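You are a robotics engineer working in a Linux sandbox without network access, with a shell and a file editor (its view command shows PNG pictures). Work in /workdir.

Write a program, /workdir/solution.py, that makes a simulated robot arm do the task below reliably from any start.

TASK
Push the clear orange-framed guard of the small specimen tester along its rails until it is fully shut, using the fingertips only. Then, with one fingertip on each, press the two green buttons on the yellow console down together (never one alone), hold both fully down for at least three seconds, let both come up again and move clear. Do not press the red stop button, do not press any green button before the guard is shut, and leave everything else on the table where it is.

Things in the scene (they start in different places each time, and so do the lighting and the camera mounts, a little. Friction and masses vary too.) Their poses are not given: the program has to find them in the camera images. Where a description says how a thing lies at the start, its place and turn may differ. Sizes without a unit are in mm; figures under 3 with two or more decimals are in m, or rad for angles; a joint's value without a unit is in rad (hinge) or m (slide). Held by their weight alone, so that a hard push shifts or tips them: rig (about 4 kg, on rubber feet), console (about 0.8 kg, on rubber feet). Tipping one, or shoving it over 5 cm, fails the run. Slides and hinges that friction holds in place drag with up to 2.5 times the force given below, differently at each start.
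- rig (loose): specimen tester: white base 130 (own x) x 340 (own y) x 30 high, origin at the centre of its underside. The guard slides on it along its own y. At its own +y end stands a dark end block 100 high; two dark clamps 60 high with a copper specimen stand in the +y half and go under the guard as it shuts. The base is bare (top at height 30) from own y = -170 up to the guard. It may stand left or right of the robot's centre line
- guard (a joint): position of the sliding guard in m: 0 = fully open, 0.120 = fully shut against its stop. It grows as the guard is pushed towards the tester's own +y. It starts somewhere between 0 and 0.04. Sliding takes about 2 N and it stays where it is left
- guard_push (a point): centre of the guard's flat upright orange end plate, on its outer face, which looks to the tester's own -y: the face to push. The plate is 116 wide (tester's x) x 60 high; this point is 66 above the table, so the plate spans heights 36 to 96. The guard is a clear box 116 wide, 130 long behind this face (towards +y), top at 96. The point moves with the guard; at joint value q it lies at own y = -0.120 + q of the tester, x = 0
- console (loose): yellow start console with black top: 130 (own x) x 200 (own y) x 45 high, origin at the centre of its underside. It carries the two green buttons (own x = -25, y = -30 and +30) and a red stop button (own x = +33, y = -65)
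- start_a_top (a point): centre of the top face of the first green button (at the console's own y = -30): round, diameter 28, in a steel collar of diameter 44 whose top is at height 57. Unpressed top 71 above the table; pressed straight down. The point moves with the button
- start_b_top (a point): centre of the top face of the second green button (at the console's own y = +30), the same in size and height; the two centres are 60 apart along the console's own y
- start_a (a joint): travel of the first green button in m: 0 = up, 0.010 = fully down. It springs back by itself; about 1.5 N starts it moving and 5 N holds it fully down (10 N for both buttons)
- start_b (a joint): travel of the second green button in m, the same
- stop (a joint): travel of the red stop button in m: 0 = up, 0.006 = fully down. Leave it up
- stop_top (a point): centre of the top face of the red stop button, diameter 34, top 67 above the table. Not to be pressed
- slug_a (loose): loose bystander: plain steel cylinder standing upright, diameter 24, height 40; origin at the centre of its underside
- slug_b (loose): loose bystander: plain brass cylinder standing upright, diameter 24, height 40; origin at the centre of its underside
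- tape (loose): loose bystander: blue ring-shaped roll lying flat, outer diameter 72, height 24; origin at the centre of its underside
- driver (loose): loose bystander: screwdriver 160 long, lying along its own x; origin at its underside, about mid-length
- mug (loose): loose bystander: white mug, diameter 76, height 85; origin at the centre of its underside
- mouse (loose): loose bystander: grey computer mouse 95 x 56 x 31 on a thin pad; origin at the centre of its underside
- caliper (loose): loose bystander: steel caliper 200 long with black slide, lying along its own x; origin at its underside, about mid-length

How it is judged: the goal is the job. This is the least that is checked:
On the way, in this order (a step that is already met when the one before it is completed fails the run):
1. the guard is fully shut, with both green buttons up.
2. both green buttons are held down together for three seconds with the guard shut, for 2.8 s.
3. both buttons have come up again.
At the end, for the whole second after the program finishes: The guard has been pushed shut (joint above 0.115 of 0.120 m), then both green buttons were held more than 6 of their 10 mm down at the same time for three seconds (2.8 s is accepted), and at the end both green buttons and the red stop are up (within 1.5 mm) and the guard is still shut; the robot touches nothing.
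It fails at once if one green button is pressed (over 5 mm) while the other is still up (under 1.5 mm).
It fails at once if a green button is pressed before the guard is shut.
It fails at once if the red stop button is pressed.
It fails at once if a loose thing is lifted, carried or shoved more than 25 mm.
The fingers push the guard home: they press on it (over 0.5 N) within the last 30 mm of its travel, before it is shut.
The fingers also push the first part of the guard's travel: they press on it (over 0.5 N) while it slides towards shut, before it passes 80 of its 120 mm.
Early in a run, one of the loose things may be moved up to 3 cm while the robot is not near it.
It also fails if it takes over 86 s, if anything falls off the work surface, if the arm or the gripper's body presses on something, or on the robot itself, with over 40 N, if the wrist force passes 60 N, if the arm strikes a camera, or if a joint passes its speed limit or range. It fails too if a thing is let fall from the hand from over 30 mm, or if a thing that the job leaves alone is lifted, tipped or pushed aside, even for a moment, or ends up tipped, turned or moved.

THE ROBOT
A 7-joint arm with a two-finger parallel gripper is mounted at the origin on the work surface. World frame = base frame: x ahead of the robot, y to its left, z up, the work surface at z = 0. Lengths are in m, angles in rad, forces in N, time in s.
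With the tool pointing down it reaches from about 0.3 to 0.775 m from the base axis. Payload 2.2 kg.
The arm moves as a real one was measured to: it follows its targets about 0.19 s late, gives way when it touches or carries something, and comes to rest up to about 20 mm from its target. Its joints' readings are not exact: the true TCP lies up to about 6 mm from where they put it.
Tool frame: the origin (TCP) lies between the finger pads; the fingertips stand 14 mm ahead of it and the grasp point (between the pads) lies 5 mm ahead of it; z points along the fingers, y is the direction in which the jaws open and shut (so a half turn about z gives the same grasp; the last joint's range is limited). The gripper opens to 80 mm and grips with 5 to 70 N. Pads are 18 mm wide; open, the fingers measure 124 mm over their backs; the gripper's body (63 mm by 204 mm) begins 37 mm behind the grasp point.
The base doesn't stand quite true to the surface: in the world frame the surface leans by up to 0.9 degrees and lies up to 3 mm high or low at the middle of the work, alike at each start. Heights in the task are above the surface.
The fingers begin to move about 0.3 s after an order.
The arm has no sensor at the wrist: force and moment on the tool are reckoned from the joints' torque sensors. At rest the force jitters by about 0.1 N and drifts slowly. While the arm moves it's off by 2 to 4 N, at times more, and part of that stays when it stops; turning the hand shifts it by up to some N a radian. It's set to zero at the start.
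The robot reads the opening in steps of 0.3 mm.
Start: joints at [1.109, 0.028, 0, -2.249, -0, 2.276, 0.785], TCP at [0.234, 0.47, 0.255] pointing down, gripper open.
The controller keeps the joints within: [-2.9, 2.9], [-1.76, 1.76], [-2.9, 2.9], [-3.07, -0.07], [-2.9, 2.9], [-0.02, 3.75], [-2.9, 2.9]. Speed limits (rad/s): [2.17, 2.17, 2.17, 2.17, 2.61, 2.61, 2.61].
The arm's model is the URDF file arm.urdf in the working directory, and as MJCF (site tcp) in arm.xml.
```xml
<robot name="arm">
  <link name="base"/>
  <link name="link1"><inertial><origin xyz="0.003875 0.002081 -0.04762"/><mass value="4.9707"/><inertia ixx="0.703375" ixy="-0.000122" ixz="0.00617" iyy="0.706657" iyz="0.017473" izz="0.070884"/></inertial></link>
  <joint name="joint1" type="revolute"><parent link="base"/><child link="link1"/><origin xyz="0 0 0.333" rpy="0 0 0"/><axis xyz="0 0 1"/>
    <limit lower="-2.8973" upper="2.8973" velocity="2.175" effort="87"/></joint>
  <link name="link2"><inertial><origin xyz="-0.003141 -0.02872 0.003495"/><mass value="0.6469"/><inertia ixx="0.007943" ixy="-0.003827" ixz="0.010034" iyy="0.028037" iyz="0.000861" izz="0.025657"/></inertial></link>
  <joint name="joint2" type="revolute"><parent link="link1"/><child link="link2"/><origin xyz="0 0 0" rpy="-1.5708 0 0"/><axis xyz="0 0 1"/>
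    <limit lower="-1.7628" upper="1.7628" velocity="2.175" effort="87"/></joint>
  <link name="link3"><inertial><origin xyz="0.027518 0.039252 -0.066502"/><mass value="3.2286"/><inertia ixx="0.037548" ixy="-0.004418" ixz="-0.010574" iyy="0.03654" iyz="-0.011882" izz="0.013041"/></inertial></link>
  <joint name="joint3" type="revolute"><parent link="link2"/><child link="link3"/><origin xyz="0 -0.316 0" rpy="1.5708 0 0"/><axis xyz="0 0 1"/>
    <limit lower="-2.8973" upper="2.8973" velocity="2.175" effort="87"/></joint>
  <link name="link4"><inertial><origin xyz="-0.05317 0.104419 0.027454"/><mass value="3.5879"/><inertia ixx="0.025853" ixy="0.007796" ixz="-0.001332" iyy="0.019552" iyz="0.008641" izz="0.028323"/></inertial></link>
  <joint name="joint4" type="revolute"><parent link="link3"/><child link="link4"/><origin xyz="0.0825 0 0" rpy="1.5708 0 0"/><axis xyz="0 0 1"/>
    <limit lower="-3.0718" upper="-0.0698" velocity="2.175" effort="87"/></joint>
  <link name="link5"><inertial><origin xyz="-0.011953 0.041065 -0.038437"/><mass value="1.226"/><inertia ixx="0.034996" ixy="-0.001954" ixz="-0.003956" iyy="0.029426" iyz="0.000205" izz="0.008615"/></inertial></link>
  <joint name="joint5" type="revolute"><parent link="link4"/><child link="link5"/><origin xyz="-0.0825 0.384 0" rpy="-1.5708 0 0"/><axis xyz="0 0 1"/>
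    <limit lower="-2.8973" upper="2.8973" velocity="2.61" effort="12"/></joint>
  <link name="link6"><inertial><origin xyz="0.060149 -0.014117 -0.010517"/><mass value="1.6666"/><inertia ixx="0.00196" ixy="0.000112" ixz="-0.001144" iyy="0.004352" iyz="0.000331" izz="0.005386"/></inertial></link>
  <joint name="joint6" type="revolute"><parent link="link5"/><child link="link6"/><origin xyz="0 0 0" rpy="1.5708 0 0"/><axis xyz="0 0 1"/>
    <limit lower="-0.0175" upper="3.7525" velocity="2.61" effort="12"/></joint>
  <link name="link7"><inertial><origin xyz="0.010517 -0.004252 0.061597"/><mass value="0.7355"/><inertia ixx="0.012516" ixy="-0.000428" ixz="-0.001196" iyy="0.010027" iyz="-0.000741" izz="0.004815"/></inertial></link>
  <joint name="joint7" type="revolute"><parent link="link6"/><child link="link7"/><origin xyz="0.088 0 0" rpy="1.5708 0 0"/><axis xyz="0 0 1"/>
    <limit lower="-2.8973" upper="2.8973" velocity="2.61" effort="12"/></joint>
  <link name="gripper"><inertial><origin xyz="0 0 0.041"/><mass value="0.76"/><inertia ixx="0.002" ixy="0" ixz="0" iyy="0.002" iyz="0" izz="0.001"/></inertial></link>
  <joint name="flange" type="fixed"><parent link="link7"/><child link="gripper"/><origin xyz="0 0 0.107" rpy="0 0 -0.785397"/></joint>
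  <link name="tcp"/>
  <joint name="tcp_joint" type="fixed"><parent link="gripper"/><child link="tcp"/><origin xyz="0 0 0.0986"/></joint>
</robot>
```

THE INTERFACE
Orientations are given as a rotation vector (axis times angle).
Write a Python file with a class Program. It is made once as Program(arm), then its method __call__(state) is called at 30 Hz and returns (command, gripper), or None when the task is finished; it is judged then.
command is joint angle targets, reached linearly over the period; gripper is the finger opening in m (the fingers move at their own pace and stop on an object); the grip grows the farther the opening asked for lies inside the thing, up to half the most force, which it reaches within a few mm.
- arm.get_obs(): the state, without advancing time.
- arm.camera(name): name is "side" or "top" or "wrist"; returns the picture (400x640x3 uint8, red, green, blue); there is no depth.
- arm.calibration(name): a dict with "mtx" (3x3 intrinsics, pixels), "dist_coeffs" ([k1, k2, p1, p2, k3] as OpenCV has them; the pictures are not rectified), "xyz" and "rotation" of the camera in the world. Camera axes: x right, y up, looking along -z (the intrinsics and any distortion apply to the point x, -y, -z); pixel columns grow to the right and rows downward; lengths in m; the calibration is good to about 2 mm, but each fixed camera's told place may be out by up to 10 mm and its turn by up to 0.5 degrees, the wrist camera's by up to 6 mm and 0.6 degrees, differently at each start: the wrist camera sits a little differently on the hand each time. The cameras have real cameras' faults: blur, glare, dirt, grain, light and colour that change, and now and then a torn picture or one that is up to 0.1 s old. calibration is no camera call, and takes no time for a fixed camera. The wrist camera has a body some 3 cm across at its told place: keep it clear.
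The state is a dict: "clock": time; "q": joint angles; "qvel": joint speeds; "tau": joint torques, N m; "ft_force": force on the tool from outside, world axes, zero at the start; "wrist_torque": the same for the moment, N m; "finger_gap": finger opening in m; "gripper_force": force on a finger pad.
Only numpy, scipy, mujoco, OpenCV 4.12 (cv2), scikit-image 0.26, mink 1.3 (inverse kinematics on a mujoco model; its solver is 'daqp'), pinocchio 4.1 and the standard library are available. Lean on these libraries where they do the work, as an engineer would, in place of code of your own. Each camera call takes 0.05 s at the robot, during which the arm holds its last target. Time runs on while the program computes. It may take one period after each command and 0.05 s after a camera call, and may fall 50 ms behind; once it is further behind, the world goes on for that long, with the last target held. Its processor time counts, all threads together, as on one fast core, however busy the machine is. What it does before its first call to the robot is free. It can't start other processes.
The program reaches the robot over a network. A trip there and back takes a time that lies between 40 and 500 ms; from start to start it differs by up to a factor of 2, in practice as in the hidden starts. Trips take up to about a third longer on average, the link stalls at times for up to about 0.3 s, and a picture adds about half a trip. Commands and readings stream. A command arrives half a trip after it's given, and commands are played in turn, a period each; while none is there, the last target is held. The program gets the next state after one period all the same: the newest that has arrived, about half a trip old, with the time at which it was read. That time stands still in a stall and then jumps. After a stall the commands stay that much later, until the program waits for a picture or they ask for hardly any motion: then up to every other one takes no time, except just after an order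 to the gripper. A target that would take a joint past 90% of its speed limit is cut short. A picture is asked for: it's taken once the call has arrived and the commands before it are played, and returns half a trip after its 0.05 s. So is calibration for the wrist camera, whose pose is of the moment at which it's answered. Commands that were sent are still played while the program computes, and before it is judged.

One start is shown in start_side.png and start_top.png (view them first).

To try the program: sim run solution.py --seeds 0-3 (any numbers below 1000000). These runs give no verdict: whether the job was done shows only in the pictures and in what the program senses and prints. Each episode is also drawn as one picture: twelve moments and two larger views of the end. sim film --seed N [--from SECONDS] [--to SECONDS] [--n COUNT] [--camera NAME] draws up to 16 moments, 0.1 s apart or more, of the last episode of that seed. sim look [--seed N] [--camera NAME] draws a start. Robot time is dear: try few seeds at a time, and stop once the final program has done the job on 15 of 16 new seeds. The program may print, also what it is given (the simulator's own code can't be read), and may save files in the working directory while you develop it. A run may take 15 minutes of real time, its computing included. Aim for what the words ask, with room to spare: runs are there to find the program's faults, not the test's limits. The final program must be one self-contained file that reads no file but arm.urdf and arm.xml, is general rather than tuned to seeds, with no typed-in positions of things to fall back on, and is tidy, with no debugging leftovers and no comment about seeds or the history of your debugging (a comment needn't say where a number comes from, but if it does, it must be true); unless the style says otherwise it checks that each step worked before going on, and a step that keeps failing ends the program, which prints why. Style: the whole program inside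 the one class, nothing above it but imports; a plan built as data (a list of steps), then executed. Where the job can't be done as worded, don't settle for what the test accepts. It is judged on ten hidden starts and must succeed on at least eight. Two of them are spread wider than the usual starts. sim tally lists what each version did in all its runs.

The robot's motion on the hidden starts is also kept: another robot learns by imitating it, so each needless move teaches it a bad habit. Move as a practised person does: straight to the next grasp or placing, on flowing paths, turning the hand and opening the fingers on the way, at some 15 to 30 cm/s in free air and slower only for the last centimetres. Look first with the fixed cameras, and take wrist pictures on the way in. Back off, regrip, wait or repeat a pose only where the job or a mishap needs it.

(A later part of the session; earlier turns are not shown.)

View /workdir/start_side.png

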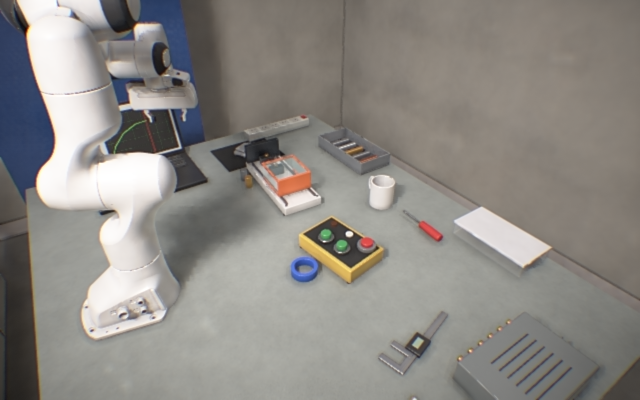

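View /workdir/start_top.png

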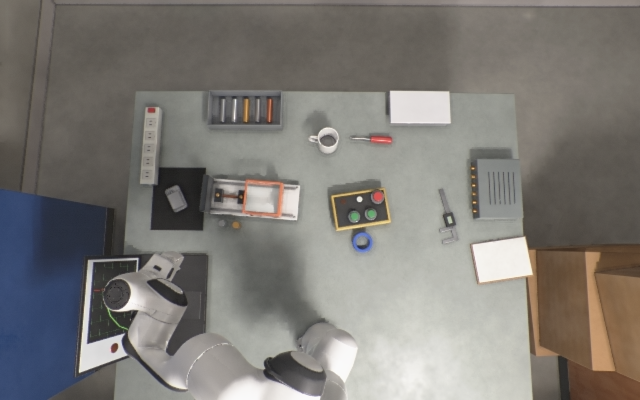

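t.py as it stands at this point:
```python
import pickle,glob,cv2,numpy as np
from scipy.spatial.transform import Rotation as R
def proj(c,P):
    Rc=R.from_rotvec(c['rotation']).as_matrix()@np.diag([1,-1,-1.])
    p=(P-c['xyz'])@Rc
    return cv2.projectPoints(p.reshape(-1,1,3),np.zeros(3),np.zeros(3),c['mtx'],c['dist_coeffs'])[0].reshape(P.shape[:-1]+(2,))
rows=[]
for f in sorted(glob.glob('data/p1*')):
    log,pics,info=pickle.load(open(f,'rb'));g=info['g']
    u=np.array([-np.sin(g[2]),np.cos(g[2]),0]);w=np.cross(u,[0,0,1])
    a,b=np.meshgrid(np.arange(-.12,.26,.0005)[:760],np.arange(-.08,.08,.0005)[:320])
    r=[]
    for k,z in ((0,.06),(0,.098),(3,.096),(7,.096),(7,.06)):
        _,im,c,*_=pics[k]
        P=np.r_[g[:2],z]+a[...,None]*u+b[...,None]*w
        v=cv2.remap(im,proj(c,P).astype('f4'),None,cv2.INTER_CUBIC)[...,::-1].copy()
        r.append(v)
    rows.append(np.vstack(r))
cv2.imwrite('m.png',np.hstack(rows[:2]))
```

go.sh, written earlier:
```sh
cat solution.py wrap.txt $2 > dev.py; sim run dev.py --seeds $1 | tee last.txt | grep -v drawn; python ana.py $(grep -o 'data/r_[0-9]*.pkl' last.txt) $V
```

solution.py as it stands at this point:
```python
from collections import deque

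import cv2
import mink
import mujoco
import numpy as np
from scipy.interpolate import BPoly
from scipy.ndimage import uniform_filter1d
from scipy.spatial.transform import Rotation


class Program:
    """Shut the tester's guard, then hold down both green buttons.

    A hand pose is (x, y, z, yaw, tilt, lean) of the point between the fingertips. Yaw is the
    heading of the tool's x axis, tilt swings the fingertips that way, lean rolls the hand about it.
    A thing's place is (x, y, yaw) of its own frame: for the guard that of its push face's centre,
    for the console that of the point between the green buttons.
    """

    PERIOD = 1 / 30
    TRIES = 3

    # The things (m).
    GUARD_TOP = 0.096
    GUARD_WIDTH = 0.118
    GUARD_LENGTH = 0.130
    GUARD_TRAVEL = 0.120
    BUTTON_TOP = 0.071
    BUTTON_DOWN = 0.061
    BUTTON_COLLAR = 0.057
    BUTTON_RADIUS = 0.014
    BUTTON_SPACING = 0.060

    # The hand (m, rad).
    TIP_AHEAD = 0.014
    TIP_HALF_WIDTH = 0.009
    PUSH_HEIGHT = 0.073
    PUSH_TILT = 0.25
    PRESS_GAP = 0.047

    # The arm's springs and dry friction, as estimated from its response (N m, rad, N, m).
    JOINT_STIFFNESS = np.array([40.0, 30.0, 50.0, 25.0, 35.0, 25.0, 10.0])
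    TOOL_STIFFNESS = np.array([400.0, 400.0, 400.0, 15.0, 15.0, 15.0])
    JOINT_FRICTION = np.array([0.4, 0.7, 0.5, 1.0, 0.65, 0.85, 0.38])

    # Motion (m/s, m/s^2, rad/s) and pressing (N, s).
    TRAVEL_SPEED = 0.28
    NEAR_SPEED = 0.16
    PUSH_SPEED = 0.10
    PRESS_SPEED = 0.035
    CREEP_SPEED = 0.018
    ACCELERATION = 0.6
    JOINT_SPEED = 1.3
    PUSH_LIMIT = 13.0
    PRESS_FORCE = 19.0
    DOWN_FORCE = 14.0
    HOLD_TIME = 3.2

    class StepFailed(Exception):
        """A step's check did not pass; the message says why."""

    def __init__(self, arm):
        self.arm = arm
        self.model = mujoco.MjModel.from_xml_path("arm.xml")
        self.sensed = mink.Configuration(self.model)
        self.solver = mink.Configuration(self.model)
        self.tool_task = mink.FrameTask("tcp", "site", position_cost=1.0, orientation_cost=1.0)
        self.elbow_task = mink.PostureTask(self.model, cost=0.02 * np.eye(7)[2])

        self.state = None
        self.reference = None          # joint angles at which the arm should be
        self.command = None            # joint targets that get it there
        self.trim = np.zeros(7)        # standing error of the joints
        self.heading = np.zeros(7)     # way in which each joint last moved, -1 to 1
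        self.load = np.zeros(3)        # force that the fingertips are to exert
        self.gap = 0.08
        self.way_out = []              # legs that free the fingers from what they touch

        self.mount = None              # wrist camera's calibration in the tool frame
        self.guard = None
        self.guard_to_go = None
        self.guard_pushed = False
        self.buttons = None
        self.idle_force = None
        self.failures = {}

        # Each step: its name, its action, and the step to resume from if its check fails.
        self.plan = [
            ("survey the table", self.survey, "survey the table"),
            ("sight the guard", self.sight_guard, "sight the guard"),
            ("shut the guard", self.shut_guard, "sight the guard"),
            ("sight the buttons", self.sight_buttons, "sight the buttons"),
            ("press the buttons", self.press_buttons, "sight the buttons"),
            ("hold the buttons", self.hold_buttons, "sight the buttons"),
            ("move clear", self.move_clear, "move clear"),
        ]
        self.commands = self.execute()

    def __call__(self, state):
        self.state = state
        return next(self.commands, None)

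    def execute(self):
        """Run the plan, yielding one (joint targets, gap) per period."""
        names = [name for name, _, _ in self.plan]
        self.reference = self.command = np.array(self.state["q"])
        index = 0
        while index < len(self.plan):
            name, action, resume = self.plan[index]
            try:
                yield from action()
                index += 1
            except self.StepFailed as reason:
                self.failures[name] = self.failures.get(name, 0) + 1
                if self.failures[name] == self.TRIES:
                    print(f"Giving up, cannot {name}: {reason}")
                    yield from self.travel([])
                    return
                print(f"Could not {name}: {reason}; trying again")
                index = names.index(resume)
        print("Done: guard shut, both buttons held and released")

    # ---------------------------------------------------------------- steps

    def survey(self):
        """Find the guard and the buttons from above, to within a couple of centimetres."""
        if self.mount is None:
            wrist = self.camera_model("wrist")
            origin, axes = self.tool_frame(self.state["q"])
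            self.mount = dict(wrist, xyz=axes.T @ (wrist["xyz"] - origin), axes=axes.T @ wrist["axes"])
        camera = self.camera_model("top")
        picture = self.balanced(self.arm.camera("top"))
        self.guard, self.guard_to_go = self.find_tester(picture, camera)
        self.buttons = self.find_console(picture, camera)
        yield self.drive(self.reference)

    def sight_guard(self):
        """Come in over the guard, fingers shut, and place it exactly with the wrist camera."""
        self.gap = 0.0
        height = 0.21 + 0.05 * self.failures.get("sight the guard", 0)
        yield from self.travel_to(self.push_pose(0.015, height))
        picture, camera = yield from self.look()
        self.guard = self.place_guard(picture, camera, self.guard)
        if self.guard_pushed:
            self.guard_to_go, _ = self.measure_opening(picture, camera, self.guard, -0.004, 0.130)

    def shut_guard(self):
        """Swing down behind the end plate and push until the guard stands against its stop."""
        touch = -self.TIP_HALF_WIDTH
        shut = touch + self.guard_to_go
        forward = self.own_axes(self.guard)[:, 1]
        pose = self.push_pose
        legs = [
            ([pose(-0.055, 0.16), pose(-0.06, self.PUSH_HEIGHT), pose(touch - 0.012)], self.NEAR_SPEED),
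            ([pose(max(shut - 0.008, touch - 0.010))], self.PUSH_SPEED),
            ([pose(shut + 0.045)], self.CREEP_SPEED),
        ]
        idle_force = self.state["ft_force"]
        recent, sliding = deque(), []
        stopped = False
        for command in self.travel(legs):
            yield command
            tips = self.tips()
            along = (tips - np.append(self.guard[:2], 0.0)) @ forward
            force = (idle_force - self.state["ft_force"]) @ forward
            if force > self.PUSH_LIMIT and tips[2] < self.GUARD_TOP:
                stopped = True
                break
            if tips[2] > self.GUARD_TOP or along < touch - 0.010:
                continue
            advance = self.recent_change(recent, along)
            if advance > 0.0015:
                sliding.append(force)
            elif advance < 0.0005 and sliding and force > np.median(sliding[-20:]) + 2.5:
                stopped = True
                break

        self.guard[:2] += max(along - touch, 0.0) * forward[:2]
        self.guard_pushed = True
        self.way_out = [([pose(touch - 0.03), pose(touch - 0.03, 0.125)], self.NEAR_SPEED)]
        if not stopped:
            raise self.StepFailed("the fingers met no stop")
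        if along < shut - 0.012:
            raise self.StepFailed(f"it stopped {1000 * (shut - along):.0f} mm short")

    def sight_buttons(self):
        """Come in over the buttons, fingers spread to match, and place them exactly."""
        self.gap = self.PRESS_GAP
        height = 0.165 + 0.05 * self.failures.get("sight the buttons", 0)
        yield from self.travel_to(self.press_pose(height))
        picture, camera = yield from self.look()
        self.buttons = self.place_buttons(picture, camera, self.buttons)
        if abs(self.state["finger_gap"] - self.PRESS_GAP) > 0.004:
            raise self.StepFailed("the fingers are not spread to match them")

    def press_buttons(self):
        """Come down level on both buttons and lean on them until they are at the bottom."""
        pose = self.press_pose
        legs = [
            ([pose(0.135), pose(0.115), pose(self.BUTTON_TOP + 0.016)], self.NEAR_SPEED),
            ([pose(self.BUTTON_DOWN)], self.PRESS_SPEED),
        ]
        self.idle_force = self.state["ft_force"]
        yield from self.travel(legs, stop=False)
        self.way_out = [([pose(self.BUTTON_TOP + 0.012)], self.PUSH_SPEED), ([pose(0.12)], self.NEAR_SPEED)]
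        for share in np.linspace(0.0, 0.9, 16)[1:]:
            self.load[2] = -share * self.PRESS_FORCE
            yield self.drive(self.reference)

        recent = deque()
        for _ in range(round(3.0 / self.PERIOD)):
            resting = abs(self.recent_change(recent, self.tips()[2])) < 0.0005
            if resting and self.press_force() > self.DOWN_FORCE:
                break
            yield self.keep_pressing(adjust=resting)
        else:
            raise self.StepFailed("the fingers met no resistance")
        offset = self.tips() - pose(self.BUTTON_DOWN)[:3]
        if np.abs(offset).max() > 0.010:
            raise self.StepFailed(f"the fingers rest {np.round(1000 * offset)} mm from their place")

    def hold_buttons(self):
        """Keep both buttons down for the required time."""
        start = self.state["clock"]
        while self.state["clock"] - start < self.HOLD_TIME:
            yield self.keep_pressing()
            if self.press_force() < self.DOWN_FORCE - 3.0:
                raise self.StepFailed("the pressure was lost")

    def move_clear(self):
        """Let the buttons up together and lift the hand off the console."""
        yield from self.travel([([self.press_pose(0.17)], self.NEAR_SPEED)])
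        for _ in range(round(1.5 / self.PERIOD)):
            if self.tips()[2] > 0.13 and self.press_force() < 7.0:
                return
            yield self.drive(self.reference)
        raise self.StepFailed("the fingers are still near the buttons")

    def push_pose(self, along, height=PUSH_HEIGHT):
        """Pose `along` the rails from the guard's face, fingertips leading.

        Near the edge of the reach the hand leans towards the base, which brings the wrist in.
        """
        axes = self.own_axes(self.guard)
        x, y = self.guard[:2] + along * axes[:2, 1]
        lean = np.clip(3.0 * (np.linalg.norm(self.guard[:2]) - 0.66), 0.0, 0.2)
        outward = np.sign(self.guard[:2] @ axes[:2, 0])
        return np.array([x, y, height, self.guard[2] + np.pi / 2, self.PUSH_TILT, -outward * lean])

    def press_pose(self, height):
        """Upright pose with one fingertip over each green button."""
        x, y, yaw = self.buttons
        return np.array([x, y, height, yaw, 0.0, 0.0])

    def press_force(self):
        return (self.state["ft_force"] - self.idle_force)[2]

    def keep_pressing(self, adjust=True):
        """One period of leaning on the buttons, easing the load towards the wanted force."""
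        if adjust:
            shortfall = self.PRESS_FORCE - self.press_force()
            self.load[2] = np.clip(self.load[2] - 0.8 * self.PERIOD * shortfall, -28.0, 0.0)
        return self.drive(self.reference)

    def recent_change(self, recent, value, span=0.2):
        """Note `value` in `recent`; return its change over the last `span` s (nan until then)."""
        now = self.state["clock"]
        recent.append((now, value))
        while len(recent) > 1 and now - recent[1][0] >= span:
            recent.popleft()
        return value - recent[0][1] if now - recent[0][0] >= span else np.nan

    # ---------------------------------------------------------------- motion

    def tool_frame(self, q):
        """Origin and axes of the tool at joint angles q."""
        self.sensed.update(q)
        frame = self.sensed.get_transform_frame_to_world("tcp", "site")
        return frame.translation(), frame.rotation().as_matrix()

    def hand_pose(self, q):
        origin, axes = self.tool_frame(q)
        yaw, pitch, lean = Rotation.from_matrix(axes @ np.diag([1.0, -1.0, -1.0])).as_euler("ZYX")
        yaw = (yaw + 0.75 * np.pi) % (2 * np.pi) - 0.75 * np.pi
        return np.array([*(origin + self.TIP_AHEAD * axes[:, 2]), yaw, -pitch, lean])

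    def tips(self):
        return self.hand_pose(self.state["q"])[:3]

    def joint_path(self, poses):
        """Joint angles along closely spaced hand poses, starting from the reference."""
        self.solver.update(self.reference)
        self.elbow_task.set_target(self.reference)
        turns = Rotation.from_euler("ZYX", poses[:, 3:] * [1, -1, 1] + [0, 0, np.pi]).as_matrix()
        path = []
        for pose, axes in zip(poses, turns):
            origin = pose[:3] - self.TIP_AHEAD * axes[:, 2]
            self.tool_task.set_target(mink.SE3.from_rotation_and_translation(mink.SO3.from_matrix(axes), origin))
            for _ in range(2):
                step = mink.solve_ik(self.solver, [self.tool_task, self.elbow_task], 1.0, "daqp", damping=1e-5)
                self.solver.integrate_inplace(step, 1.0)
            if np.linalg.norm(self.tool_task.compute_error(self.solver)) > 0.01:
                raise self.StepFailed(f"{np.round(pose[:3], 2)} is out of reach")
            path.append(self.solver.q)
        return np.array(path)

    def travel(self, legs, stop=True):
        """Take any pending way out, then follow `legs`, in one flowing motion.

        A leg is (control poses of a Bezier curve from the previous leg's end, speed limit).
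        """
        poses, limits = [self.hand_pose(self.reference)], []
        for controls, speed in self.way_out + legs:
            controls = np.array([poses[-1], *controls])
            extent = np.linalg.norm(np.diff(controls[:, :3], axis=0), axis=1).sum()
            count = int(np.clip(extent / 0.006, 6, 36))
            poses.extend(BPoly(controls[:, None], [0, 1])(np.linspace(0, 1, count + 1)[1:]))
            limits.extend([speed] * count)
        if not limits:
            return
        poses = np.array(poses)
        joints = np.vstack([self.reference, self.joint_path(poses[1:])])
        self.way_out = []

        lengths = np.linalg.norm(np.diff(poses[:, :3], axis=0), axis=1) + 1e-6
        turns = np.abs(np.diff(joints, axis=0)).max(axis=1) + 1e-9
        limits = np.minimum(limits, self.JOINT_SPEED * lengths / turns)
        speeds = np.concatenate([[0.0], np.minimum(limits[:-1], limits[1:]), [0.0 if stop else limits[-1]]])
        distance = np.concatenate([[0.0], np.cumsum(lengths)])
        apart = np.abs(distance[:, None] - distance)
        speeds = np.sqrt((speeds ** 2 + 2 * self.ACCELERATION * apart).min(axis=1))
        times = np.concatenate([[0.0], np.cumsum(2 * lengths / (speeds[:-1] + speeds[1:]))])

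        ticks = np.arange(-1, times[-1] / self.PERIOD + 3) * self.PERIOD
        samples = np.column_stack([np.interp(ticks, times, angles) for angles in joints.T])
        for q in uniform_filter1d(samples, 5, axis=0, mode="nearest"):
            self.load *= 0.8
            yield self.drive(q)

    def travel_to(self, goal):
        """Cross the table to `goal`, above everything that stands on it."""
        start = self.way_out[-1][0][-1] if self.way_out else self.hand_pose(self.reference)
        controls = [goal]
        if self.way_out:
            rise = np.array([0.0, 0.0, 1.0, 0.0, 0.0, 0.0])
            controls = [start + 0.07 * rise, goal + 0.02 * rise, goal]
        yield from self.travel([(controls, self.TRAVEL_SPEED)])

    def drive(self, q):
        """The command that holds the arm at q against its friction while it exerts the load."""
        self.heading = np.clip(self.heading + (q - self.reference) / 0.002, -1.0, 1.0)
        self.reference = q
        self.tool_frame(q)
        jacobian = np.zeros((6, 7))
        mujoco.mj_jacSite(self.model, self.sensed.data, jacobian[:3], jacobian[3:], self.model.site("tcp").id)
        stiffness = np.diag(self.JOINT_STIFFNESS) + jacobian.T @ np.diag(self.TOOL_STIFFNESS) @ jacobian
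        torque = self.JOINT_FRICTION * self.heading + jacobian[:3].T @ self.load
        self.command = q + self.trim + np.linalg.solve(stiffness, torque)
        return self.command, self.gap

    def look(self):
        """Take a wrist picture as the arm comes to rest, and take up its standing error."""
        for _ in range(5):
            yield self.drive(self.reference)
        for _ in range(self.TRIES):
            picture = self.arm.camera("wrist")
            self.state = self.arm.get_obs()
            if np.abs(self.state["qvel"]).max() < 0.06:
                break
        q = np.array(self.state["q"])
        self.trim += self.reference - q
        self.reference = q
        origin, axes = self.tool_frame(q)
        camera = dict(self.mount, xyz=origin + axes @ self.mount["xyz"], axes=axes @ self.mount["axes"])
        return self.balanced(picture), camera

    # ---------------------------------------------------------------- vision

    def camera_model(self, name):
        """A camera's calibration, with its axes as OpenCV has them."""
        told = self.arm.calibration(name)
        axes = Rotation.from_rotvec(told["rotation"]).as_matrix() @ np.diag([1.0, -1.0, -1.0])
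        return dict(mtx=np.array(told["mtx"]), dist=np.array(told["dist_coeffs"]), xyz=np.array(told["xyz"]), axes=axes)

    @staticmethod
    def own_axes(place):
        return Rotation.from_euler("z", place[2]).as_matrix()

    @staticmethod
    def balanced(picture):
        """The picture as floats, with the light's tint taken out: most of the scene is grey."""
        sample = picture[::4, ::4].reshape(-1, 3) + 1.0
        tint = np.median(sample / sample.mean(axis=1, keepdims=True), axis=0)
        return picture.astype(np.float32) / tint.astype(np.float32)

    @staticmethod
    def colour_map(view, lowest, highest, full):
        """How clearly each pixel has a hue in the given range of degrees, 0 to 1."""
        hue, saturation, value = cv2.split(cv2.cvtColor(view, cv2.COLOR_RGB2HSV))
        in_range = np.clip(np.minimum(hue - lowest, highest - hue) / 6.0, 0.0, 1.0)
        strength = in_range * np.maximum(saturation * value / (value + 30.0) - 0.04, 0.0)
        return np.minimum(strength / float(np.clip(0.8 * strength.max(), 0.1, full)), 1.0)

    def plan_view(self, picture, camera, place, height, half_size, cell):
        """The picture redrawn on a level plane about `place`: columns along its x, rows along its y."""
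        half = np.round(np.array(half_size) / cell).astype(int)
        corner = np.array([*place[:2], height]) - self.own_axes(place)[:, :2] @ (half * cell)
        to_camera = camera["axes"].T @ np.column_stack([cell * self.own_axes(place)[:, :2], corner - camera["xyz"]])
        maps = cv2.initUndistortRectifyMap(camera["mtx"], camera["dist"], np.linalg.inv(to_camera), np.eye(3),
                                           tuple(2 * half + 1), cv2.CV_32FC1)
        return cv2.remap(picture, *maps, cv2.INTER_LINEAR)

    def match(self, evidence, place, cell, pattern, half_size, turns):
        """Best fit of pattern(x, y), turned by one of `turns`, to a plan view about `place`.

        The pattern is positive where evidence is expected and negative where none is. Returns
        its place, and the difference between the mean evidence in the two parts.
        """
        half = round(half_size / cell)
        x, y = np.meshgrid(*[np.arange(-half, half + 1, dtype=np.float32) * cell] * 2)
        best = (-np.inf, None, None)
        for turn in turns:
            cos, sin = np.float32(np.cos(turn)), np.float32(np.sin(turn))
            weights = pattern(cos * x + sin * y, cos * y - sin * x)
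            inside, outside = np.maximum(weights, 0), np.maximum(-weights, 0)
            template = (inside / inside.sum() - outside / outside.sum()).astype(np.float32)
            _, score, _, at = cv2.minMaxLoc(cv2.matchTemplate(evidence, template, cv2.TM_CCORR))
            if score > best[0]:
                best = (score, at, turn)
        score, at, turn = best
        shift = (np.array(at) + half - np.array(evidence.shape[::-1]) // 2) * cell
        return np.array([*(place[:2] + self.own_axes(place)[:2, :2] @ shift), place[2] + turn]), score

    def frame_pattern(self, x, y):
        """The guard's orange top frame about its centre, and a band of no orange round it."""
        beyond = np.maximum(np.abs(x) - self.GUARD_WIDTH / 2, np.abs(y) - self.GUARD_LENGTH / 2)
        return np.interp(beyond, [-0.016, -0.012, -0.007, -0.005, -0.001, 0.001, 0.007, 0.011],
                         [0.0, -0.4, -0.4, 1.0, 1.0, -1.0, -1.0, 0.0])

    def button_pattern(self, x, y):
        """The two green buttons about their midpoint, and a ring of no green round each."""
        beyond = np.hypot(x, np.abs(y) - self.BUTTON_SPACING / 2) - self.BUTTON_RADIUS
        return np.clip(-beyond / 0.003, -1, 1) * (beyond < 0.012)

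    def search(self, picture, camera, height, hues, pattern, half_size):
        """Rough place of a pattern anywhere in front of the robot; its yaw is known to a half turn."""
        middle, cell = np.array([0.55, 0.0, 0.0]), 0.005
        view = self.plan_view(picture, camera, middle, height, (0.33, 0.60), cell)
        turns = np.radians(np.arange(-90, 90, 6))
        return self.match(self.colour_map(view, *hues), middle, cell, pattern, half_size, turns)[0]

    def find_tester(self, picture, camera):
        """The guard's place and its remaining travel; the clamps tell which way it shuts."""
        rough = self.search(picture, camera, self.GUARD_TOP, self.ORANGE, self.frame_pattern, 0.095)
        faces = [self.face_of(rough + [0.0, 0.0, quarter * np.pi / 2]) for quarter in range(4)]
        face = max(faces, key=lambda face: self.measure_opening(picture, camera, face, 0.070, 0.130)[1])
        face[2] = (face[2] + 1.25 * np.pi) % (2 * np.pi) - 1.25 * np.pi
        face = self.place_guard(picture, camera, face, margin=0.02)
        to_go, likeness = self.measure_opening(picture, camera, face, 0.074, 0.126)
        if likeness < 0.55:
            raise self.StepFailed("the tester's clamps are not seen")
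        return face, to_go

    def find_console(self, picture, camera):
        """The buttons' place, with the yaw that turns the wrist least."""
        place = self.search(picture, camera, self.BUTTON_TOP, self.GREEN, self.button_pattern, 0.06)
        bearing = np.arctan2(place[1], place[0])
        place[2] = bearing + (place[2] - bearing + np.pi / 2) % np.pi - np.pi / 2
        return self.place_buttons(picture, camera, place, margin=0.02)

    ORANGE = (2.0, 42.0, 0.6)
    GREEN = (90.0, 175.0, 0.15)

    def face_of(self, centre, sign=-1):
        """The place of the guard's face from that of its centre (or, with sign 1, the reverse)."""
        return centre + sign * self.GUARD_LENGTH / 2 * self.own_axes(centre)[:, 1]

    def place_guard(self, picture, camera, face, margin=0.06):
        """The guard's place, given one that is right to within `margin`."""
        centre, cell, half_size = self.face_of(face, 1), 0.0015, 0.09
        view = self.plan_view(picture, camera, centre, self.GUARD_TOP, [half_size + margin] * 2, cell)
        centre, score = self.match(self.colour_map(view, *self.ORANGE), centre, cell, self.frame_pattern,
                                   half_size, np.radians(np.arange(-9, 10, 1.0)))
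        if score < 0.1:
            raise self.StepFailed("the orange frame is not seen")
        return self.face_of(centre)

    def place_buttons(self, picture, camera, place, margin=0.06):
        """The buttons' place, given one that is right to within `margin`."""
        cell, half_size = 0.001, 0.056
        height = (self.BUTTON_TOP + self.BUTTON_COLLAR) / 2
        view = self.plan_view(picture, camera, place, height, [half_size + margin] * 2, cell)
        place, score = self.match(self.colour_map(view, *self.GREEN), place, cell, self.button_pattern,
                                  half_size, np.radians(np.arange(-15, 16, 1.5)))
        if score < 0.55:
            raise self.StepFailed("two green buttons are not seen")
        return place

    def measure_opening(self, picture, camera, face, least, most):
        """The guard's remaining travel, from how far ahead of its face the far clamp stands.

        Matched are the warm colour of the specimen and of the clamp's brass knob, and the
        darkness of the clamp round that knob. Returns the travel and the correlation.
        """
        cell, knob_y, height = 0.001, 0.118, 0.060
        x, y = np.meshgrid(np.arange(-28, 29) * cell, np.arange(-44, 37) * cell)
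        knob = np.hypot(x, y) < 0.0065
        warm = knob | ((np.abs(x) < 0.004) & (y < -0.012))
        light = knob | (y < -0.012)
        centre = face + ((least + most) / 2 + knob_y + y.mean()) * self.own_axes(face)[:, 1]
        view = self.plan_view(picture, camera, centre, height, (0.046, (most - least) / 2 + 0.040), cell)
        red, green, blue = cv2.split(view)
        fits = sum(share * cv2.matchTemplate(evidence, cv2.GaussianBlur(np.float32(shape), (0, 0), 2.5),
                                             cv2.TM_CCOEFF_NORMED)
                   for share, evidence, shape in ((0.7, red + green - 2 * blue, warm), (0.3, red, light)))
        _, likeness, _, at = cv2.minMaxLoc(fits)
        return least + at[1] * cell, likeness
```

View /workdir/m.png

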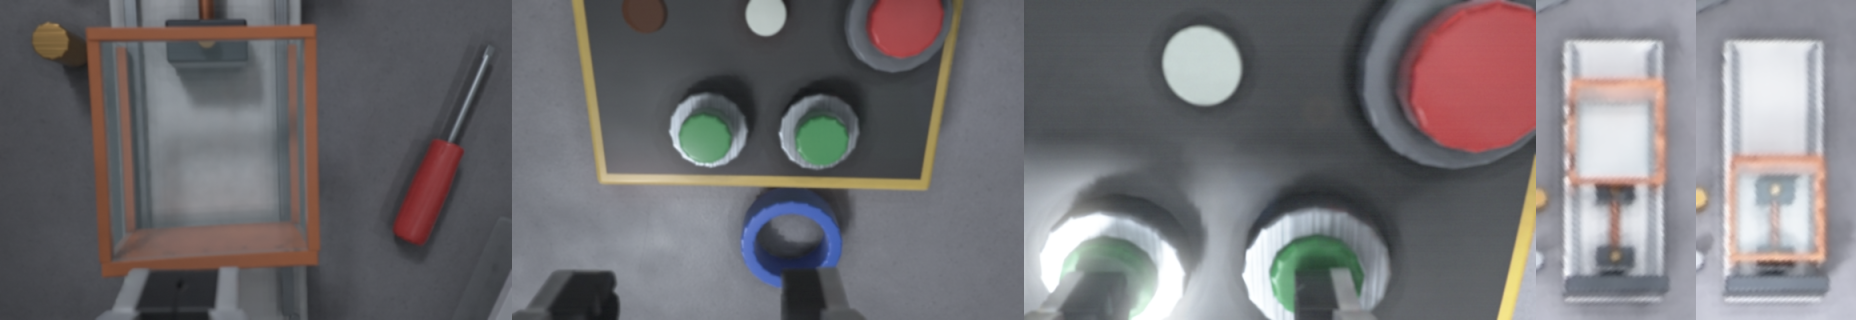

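```bash
cd /workdir; python - <<'E'
s=open('solution.py').read()
def rep(a,b):
    global s
    assert s.count(a)==1,(a,s.count(a))
    s=s.replace(a,b)
rep('''
    ORANGE = (2.0, 42.0, 0.6)
    GREEN = (90.0, 175.0, 0.15)
''','')
rep('''    # The hand (m, rad).''','''    # Their colours: lowest and highest hue (degrees), and the saturation that counts in full.
    ORANGE = (2.0, 42.0, 0.6)
    GREEN = (90.0, 175.0, 0.15)

    # The hand (m, rad).''')
rep("    GUARD_TRAVEL = 0.120\n","")
rep("PUSH_HEIGHT = 0.073","PUSH_HEIGHT = 0.076")
rep("PRESS_FORCE = 19.0","PRESS_FORCE = 17.5");rep("DOWN_FORCE = 14.0","DOWN_FORCE = 13.5")
rep("CREEP_SPEED = 0.018","CREEP_SPEED = 0.016")
rep('''        self.command = None            # joint targets that get it there
''','')
rep("self.reference = self.command = np","self.reference = np")
rep('''        self.heading = np.zeros(7) ''','''        self.slack = np.zeros(7)       # what is left of a push that is being let off
        self.heading = np.zeros(7) ''')
rep('''        self.command = q + self.trim + np.linalg.solve(stiffness, torque)
        return self.command, self.gap''','''        self.slack *= 0.7
        return q + self.trim + self.slack + np.linalg.solve(stiffness, torque), self.gap''')
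rep('''        self.gap = 0.0
        height = 0.21''','''        height = 0.21''')
rep("self.travel_to(self.push_pose(0.015, height))","self.travel_to(self.push_pose(-0.005, height), gap=0.0)")
rep('''        self.gap = self.PRESS_GAP
''','')
rep("self.travel_to(self.press_pose(height))","self.travel_to(self.press_pose(height), gap=self.PRESS_GAP)")
rep("def travel_to(self, goal):","def travel_to(self, goal, gap):")
rep("[(controls, self.TRAVEL_SPEED)])","[(controls, self.TRAVEL_SPEED)], gap=gap)")
rep("def travel(self, legs, stop=True):","def travel(self, legs, gap=None, stop=True):")
rep('''speed limit).
        """
        poses, limits = [self.hand_pose(self.reference)], []
        for controls, speed in self.way_out + legs:
''','''speed limit).
        The fingers are set to `gap` once the way out is behind them.
        """
        poses, limits, starts = [self.hand_pose(self.reference)], [], []
        for controls, speed in self.way_out + legs:
            starts.append(len(limits))
''')
rep('''        for q in uniform_filter1d(samples, 5, axis=0, mode="nearest"):
''','''        for tick, q in zip(ticks, uniform_filter1d(samples, 5, axis=0, mode="nearest")):
            if gap is not None and tick >= times[starts[-len(legs)]]:
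                self.gap = gap
''')
rep("max(shut - 0.008, touch - 0.010)","max(shut - 0.004, touch - 0.010)")
rep('''            if tips[2] > self.GUARD_TOP or along < touch - 0.010:
                continue
''','''            if tips[2] > self.GUARD_TOP or along < touch - 0.010:
                continue
            if along > shut + 0.016:
                break
''')
rep('''        self.guard[:2] += max(along - touch, 0.0) * forward[:2]
        self.guard_pushed = True
        self.way_out = [([pose(touch - 0.03), pose(touch - 0.03, 0.125)], self.NEAR_SPEED)]
''','''        self.slack = self.reference - self.state["q"]
        self.reference = np.array(self.state["q"])
        self.way_out = [([pose(along - 0.025), pose(along - 0.025, 0.125)], self.NEAR_SPEED)]
        self.guard[:2] += max(along - touch, 0.0) * forward[:2]
        self.guard_pushed = True
''')
rep('.max() < 0.06:','.max() < 0.08:')
open('solution.py','w').write(s)
E
bash go.sh 3-8
```

View /workdir/m.png

```text
seed 3: ran (21.46 s, 0.12 s of it while the program computed)
  peaks (forces smoothed over 0.04 s; joint_speed as a share of its limit): {'wrist_N': 20.85, 'joint_speed': 0.5}
  printed:
    Done: guard shut, both buttons held and released
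    data/r_1799214906424.pkl [0.48, 0.48, 0.92, 0.92, 0.37, 0.96]
seed 4: ran (19.1 s, 0.12 s of it while the program computed)
  peaks (forces smoothed over 0.04 s; joint_speed as a share of its limit): {'wrist_N': 21.09, 'joint_speed': 0.5}
  printed:
    Done: guard shut, both buttons held and released
    data/r_1799214903952.pkl [0.44, 0.44, 0.88, 0.94, 0.53, 0.99]
seed 5: ran (21.82 s, 0.12 s of it while the program computed)
  peaks (forces smoothed over 0.04 s; joint_speed as a share of its limit): {'wrist_N': 19.61, 'joint_speed': 0.51}
  printed:
    Done: guard shut, both buttons held and released
    data/r_1799214905197.pkl [0.47, 0.52, 0.89, 0.92, 0.52, 0.99]
seed 6: ran (18.47 s, 0.12 s of it while the program computed)
  peaks (forces smoothed over 0.04 s; joint_speed as a share of its limit): {'wrist_N': 22.7, 'joint_speed': 0.45}
  printed:
    Done: guard shut, both buttons held and released
    data/r_1799214902770.pkl [0.45, 0.47, 0.9, 0.94, 0.5, 0.93]
seed 7: ran (20.53 s, 0.13 s of it while the program computed)
  peaks (forces smoothed over 0.04 s; joint_speed as a share of its limit): {'wrist_N': 22.23, 'joint_speed': 0.5}
  printed:
    Done: guard shut, both buttons held and released
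    data/r_1799214918903.pkl [0.5, 0.54, 0.85, 0.86, 0.48, 0.95]
seed 8: ran (19.22 s, 0.12 s of it while the program computed)
  peaks (forces smoothed over 0.04 s; joint_speed as a share of its limit): {'wrist_N': 22.08, 'joint_speed': 0.5}
  printed:
    Done: guard shut, both buttons held and released
    data/r_1799214919688.pkl [0.45, 0.5, 0.88, 0.9, 0.55, 0.95]
6 run
== data/r_1799214906424.pkl pics [('top', 0.3, np.float64(0.001)), ('wrist', 4.8, np.float64(0.077)), ('wrist', 13.0, np.float64(0.021))] T 19.8
 guard [0.585, -0.383, 0.209] moved [-3.3 -0.6] y at z=102 in -44 out -22 stop-pred 6.2 x 5.7 z 72.1 zmin 67.6 peakF 8.3
 buttons [0.485, 0.121, -0.131] moved [-1.3  5.2] hold pos [ 1.9 -1.6 61.6] ang [-0.4  0.1  0.1] max roll 0.1 F [-7.8 -2.7 19.2] Fz range 19.2 21.1 zrange 0.1 down 3.8 s
== data/r_1799214903952.pkl pics [('top', 0.5, np.float64(0.001)), ('wrist', 3.3, np.float64(0.006)), ('wrist', 10.3, np.float64(0.027))] T 17.2
 guard [0.459, 0.142, 0.087] moved [ 5.4 -2.7] y at z=102 in -43 out -19 stop-pred 1.7 x 0.1 z 72.7 zmin 72.6 peakF 12.7
 buttons [0.524, -0.151, 0.052] moved [ 7.4 -6.6] hold pos [-0.1  1.1 65.4] ang [-0.2  0.1 -0.1] max roll 0.1 F [-7.0  6.3 19.6] Fz range 19.4 19.9 zrange 0.0 down 3.9 s
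== data/r_1799214905197.pkl pics [('top', 0.5, np.float64(0.001)), ('wrist', 5.0, np.float64(0.062)), ('wrist', 13.0, np.float64(0.007))] T 19.9
 guard [0.585, -0.335, 0.105] moved [ 6.0 -4.0] y at z=102 in -45 out -23 stop-pred 3.0 x 5.3 z 70.4 zmin 68.1 peakF 7.7
 buttons [0.536, 0.208, -0.157] moved [ 6.4 -4.1] hold pos [ 0.5 -2.0 60.7] ang [-0.5 -0.1 -0.0] max roll 0.1 F [-6.1 -2.7 17.5] Fz range 16.9 17.5 zrange 0.0 down 3.9 s
== data/r_1799214902770.pkl pics [('top', 0.3, np.float64(0.001)), ('wrist', 3.6, np.float64(0.042)), ('wrist', 10.1, np.float64(0.035))] T 16.8
 guard [0.518, -0.033, -0.122] moved [ 5.0 -5.2] y at z=102 in -44 out -19 stop-pred 6.5 x 0.7 z 73.5 zmin 73.3 peakF 7.7
 buttons [0.518, -0.31, -0.183] moved [-5.7  2.1] hold pos [-1.1  2.9 68.1] ang [-0.2 -0.2 -0.0] max roll 0.1 F [-6.4  2.3 19.3] Fz range 18.9 22.5 zrange 0.2 down 3.8 s
== data/r_1799214918903.pkl pics [('top', 0.3, np.float64(0.001)), ('wrist', 4.4, np.float64(0.037)), ('wrist', 12.1, np.float64(0.006))] T 18.9
 guard [0.453, -0.329, 0.035] moved [-6.2 -7.6] y at z=102 in -43 out -23 stop-pred 8.6 x 4.3 z 72.1 zmin 70.1 peakF 8.8
 buttons [0.396, 0.161, 0.445] moved [-1.7  1.4] hold pos [ 0.8  0.5 60.5] ang [-0.4  0.1  0.0] max roll 0.0 F [-9.7  1.9 18.6] Fz range 18.4 22.4 zrange 0.1 down 3.8 s
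== data/r_1799214919688.pkl pics [('top', 0.4, np.float64(0.001)), ('wrist', 3.4, np.float64(0.024)), ('wrist', 10.5, np.float64(0.029))] T 17.5
 guard [0.488, 0.114, 0.384] moved [0.5 1.8] y at z=102 in -42 out -19 stop-pred 4.0 x 1.9 z 73.2 zmin 73.2 peakF 10.9
 buttons [0.558, -0.192, 0.105] moved [-4.9  8.5] hold pos [-2.1  0.4 66.3] ang [-0.2 -0.2  0.1] max roll 0.1 F [-6.0  2.6 18.6] Fz range 18.4 19.7 zrange 0.0 down 3.9 s
```

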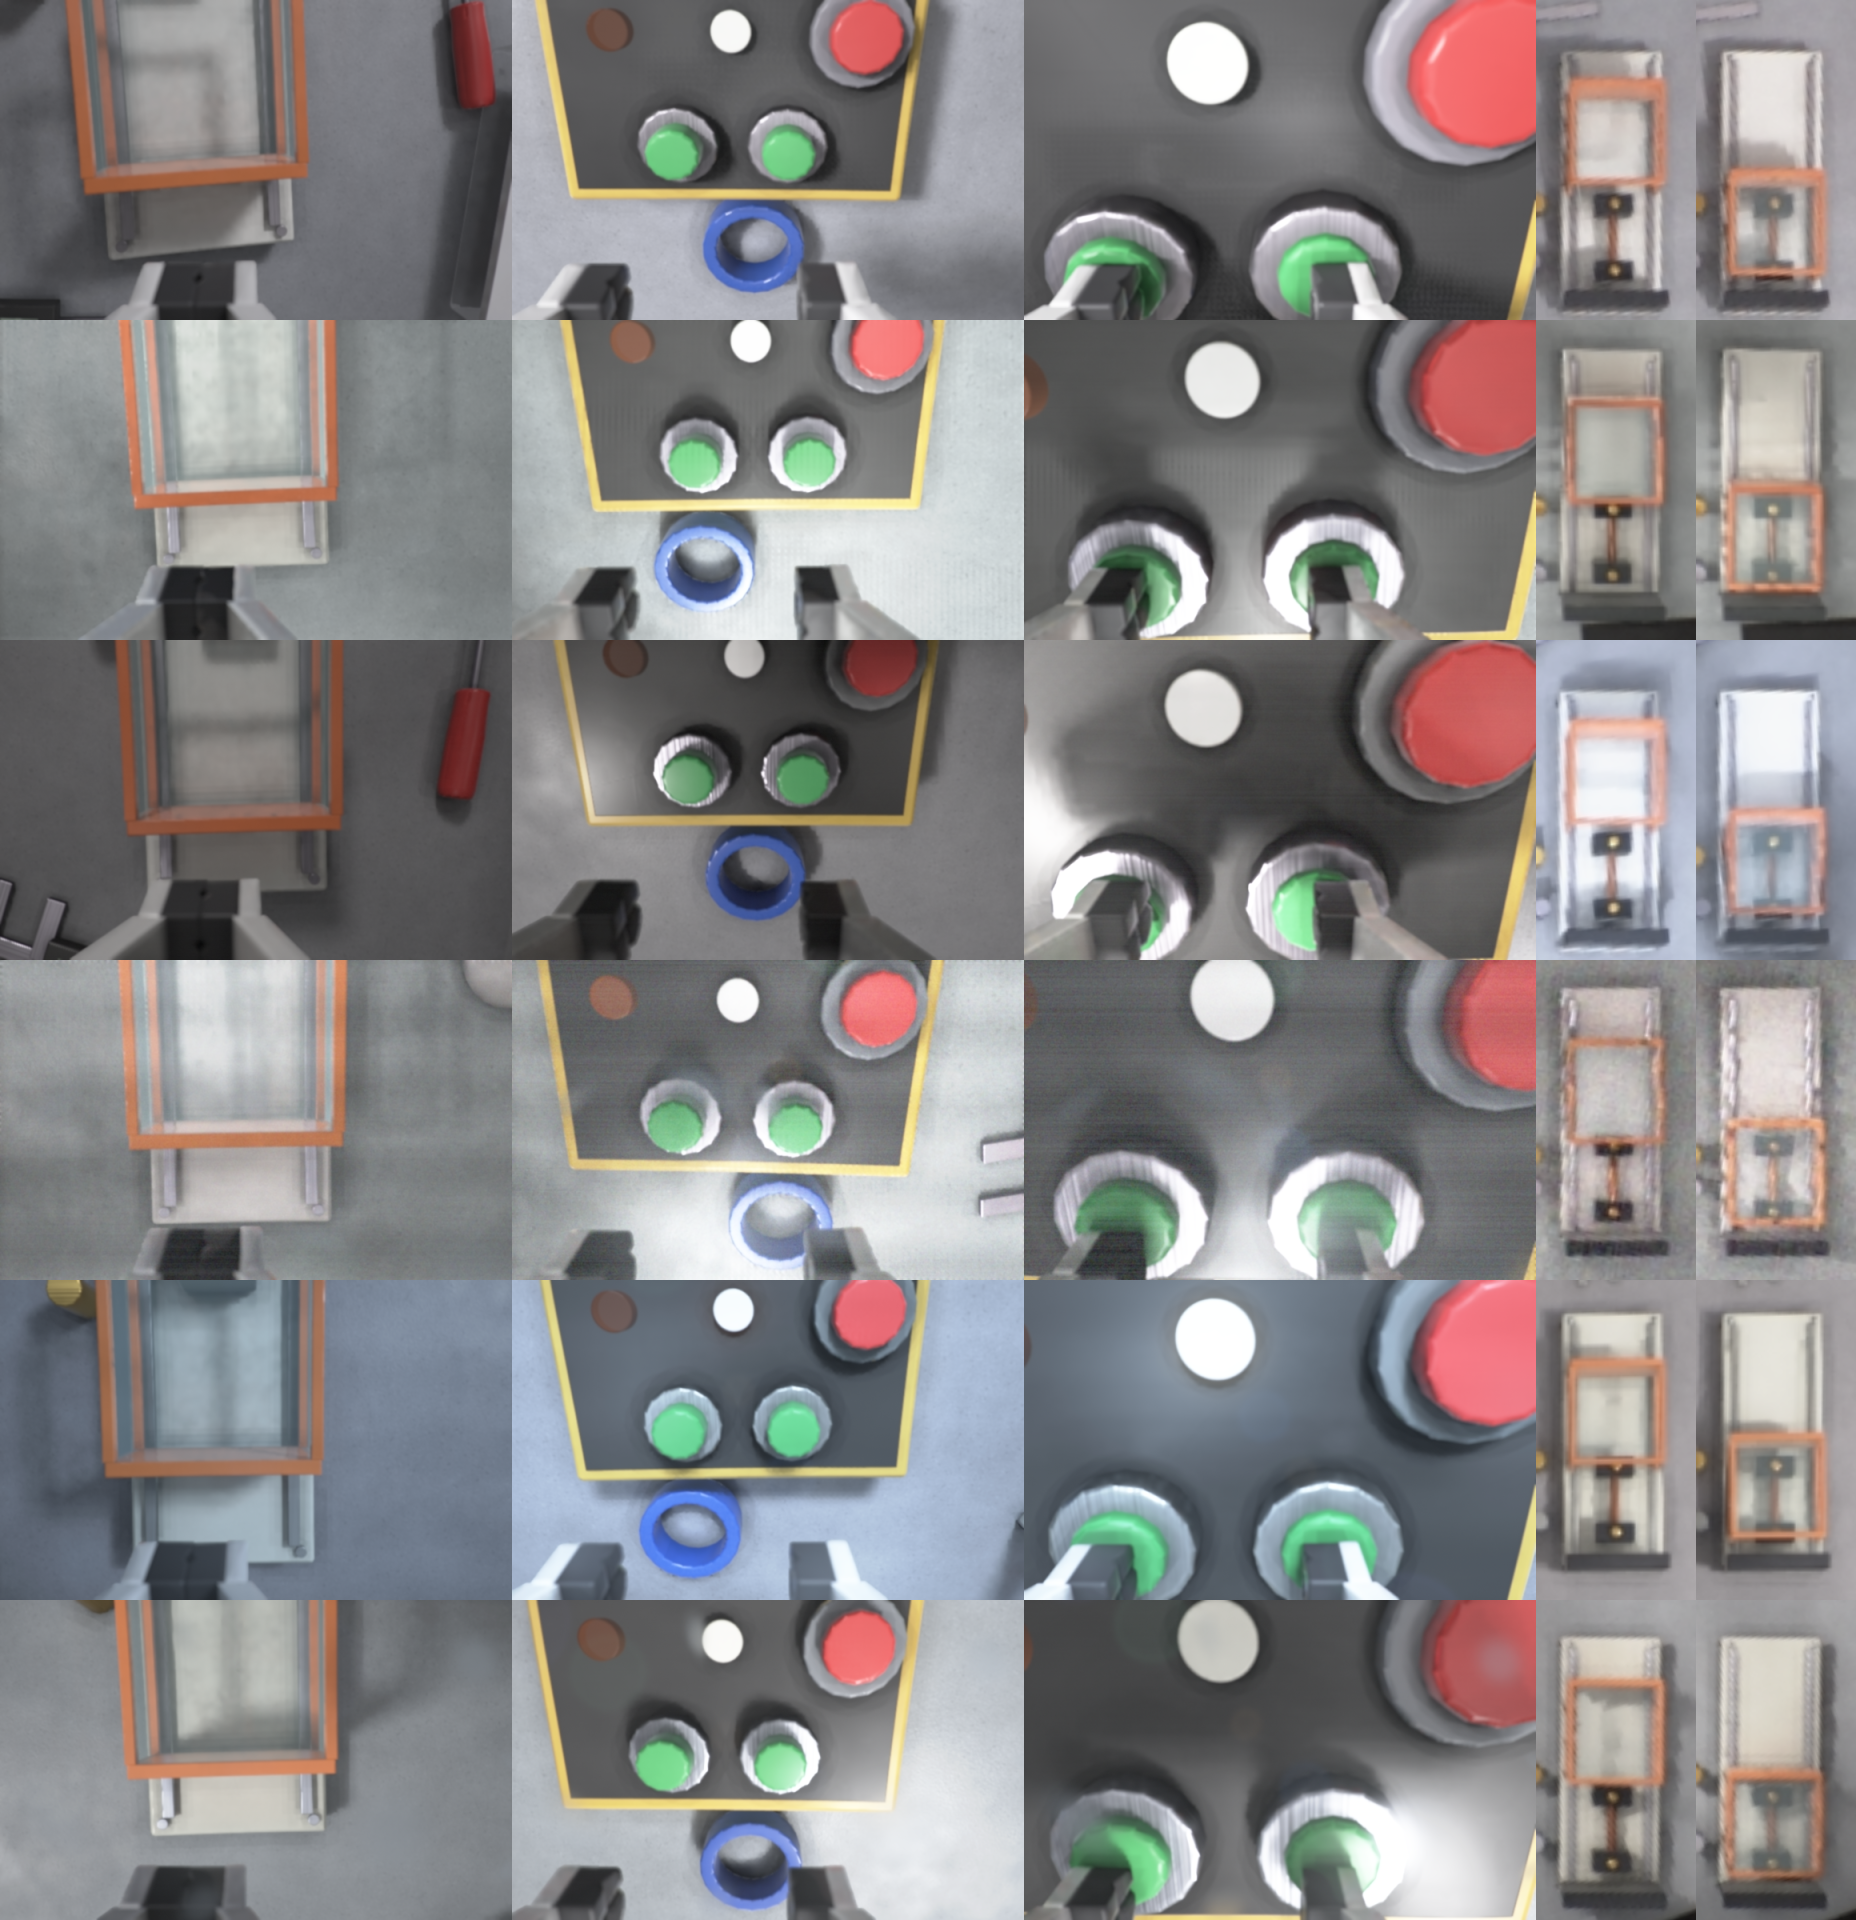

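```bash
cd /workdir; cat > t.py <<'E'
import pickle,glob,numpy as np
from solution import Program
np.set_printoptions(precision=1,suppress=True,linewidth=250,floatmode='fixed')
P=Program(None);A=[]
for f in sorted(glob.glob('data/r_*')):
    log,pics,ex=pickle.load(open(f,'rb'))
    h=[l for l in log if l[3].startswith('hold')];p=P.hand_pose(h[-1][0]['q']);A.append(p[:3])
    T=np.array([P.hand_pose(l[0]['q'])[:3] for l in log if l[3][:4] in('pres','hold')]);T=T[T[:,2]<p[2]+.01]
    g=ex['shut the guard'][0];u=P.own_axes(g)[:,1];i=[k for k,l in enumerate(log) if l[3]=='shut the guard'];f0=log[i[0]][0]['ft_force']
    print(f,'slip',np.ptp(T[:,:2],axis=0)*1e3);print(np.array([(f0-l[0]['ft_force'])@u for l in log[i[0]+30:i[-1]+14:2]]))
A=np.array(A);M=np.c_[np.ones(len(A)),A[:,:2]];x=np.linalg.lstsq(M,A[:,2]-.061,rcond=None)[0];print(x*1e3,(M@x-A[:,2]+.061)*1e3)
E
python t.py
```

```text
data/r_1799214816834.pkl slip [0.2 0.1]
[ 2.4  1.3 -0.1  0.4  1.4  0.7  0.0 -0.4  0.5  0.5  1.1  2.5  1.6  1.0  1.3  4.6  4.8  5.5  6.3  7.5  6.4  6.7  6.2  5.5  6.3  4.9  4.2  4.2  5.2  5.1  5.4  5.7  6.2  6.4  5.9  6.0  5.8  5.4  6.2  5.9  5.7  5.5  5.2  5.2  5.4  4.8  4.8  6.6  6.8
  7.3  8.0  8.9  9.3  9.6 10.3 11.4 11.0]
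data/r_1799214902770.pkl slip [0.1 0.2]
[ 1.3  1.1  1.0 -0.4  1.2  1.4  1.4  0.9  1.3  1.0 -0.3  1.4  2.7  3.1  4.2  3.2  2.8  3.8  3.1  3.7  2.6  1.7  1.6  2.0  1.2  0.9  1.4  2.2  2.4  2.3  2.3  2.4  2.1  2.0  2.0  2.0  2.1  2.5  4.9  5.0  4.9  5.5  5.9  6.7  7.4  7.7  5.8  3.6]
data/r_1799214903952.pkl slip [0.2 0.1]
[ 1.2 -0.2 -0.1 -1.0 -1.5 -0.6 -1.6  0.6 -0.0 -0.7 -1.0 -1.2 -2.4 -1.2  3.9  4.2  3.2  3.5  4.3  3.4  3.8  3.9  3.6  3.8  4.2  3.9  4.0  4.4  4.0  4.1  5.2  5.8  5.1  5.4  5.3  5.7  5.8  5.6  5.9  5.9  5.9  8.6  8.2  8.3  8.8  9.3  9.9 10.3 10.9
 11.1 12.1]
data/r_1799214905197.pkl slip [0.2 0.1]
[-1.7 -0.6 -0.3 -0.9 -1.5 -0.6 -2.4 -1.9 -1.0 -0.4  0.9  0.4  4.0  3.4  3.3  3.7  4.2  4.8  4.1  4.4  4.7  3.9  2.5  3.5  3.3  3.8  3.1  3.2  3.0  2.2  2.4  1.8  1.7  2.3  2.1  2.3  2.2  2.1  1.9  2.0  2.3  2.3  2.5  2.9  4.4  4.2  4.5  5.1  5.5
  6.1  6.3  7.3  7.7  5.1]
data/r_1799214906424.pkl slip [0.2 0.1]
[-0.4 -0.1 -1.2 -1.8 -1.6 -0.2  0.6 -0.6  0.1 -0.4 -1.1 -1.4  1.3  2.4  2.4  2.7  2.6  3.5  4.5  4.4  3.9  5.0  3.8  3.5  3.9  3.4  3.7  2.7  3.0  3.0  3.2  3.2  3.1  3.5  3.4  3.5  3.3  3.8  4.1  3.6  3.7  2.9  2.7  2.3  2.7  2.5  3.5  3.9  4.0
  4.9  5.1  5.8  5.9  6.6  7.2  7.6  8.3  5.7]
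data/r_1799214918903.pkl slip [0.2 0.1]
[-2.0 -1.9 -0.7 -0.4 -0.9 -0.6 -0.7 -0.6 -0.2 -0.5 -0.8  0.5  2.8  3.5  3.7  3.5  3.7  4.4  2.4  3.9  3.9  3.4  4.9  3.6  3.7  3.6  3.3  3.4  3.1  3.1  3.0  3.2  3.0  2.6  2.6  2.3  2.7  2.5  2.6  3.0  3.1  3.9  4.8  4.5  6.1  5.8  6.7  7.1  7.8
  8.3  8.7  7.7  4.5  1.0]
data/r_1799214919688.pkl slip [0.1 0.1]
[-0.0 -0.6 -1.1 -0.7 -1.1 -1.3  0.7 -0.8 -0.6 -0.5  0.3  4.2  5.5  6.8  6.2  6.2  4.8  4.9  5.6  6.0  6.4  5.8  6.3  6.5  7.1  8.0  7.6  5.9  4.5  5.0  5.7  5.9  6.1  5.8  6.2  6.4  6.7  6.2  5.6  5.3  5.6  5.7  5.6  7.2  7.9  8.4  9.0  9.4  9.8
 10.2 10.9  7.5  5.2]
[ -0.2   5.2 -14.3] [ 0.0 -0.2  0.3 -0.1  0.0  0.0  0.1]
```

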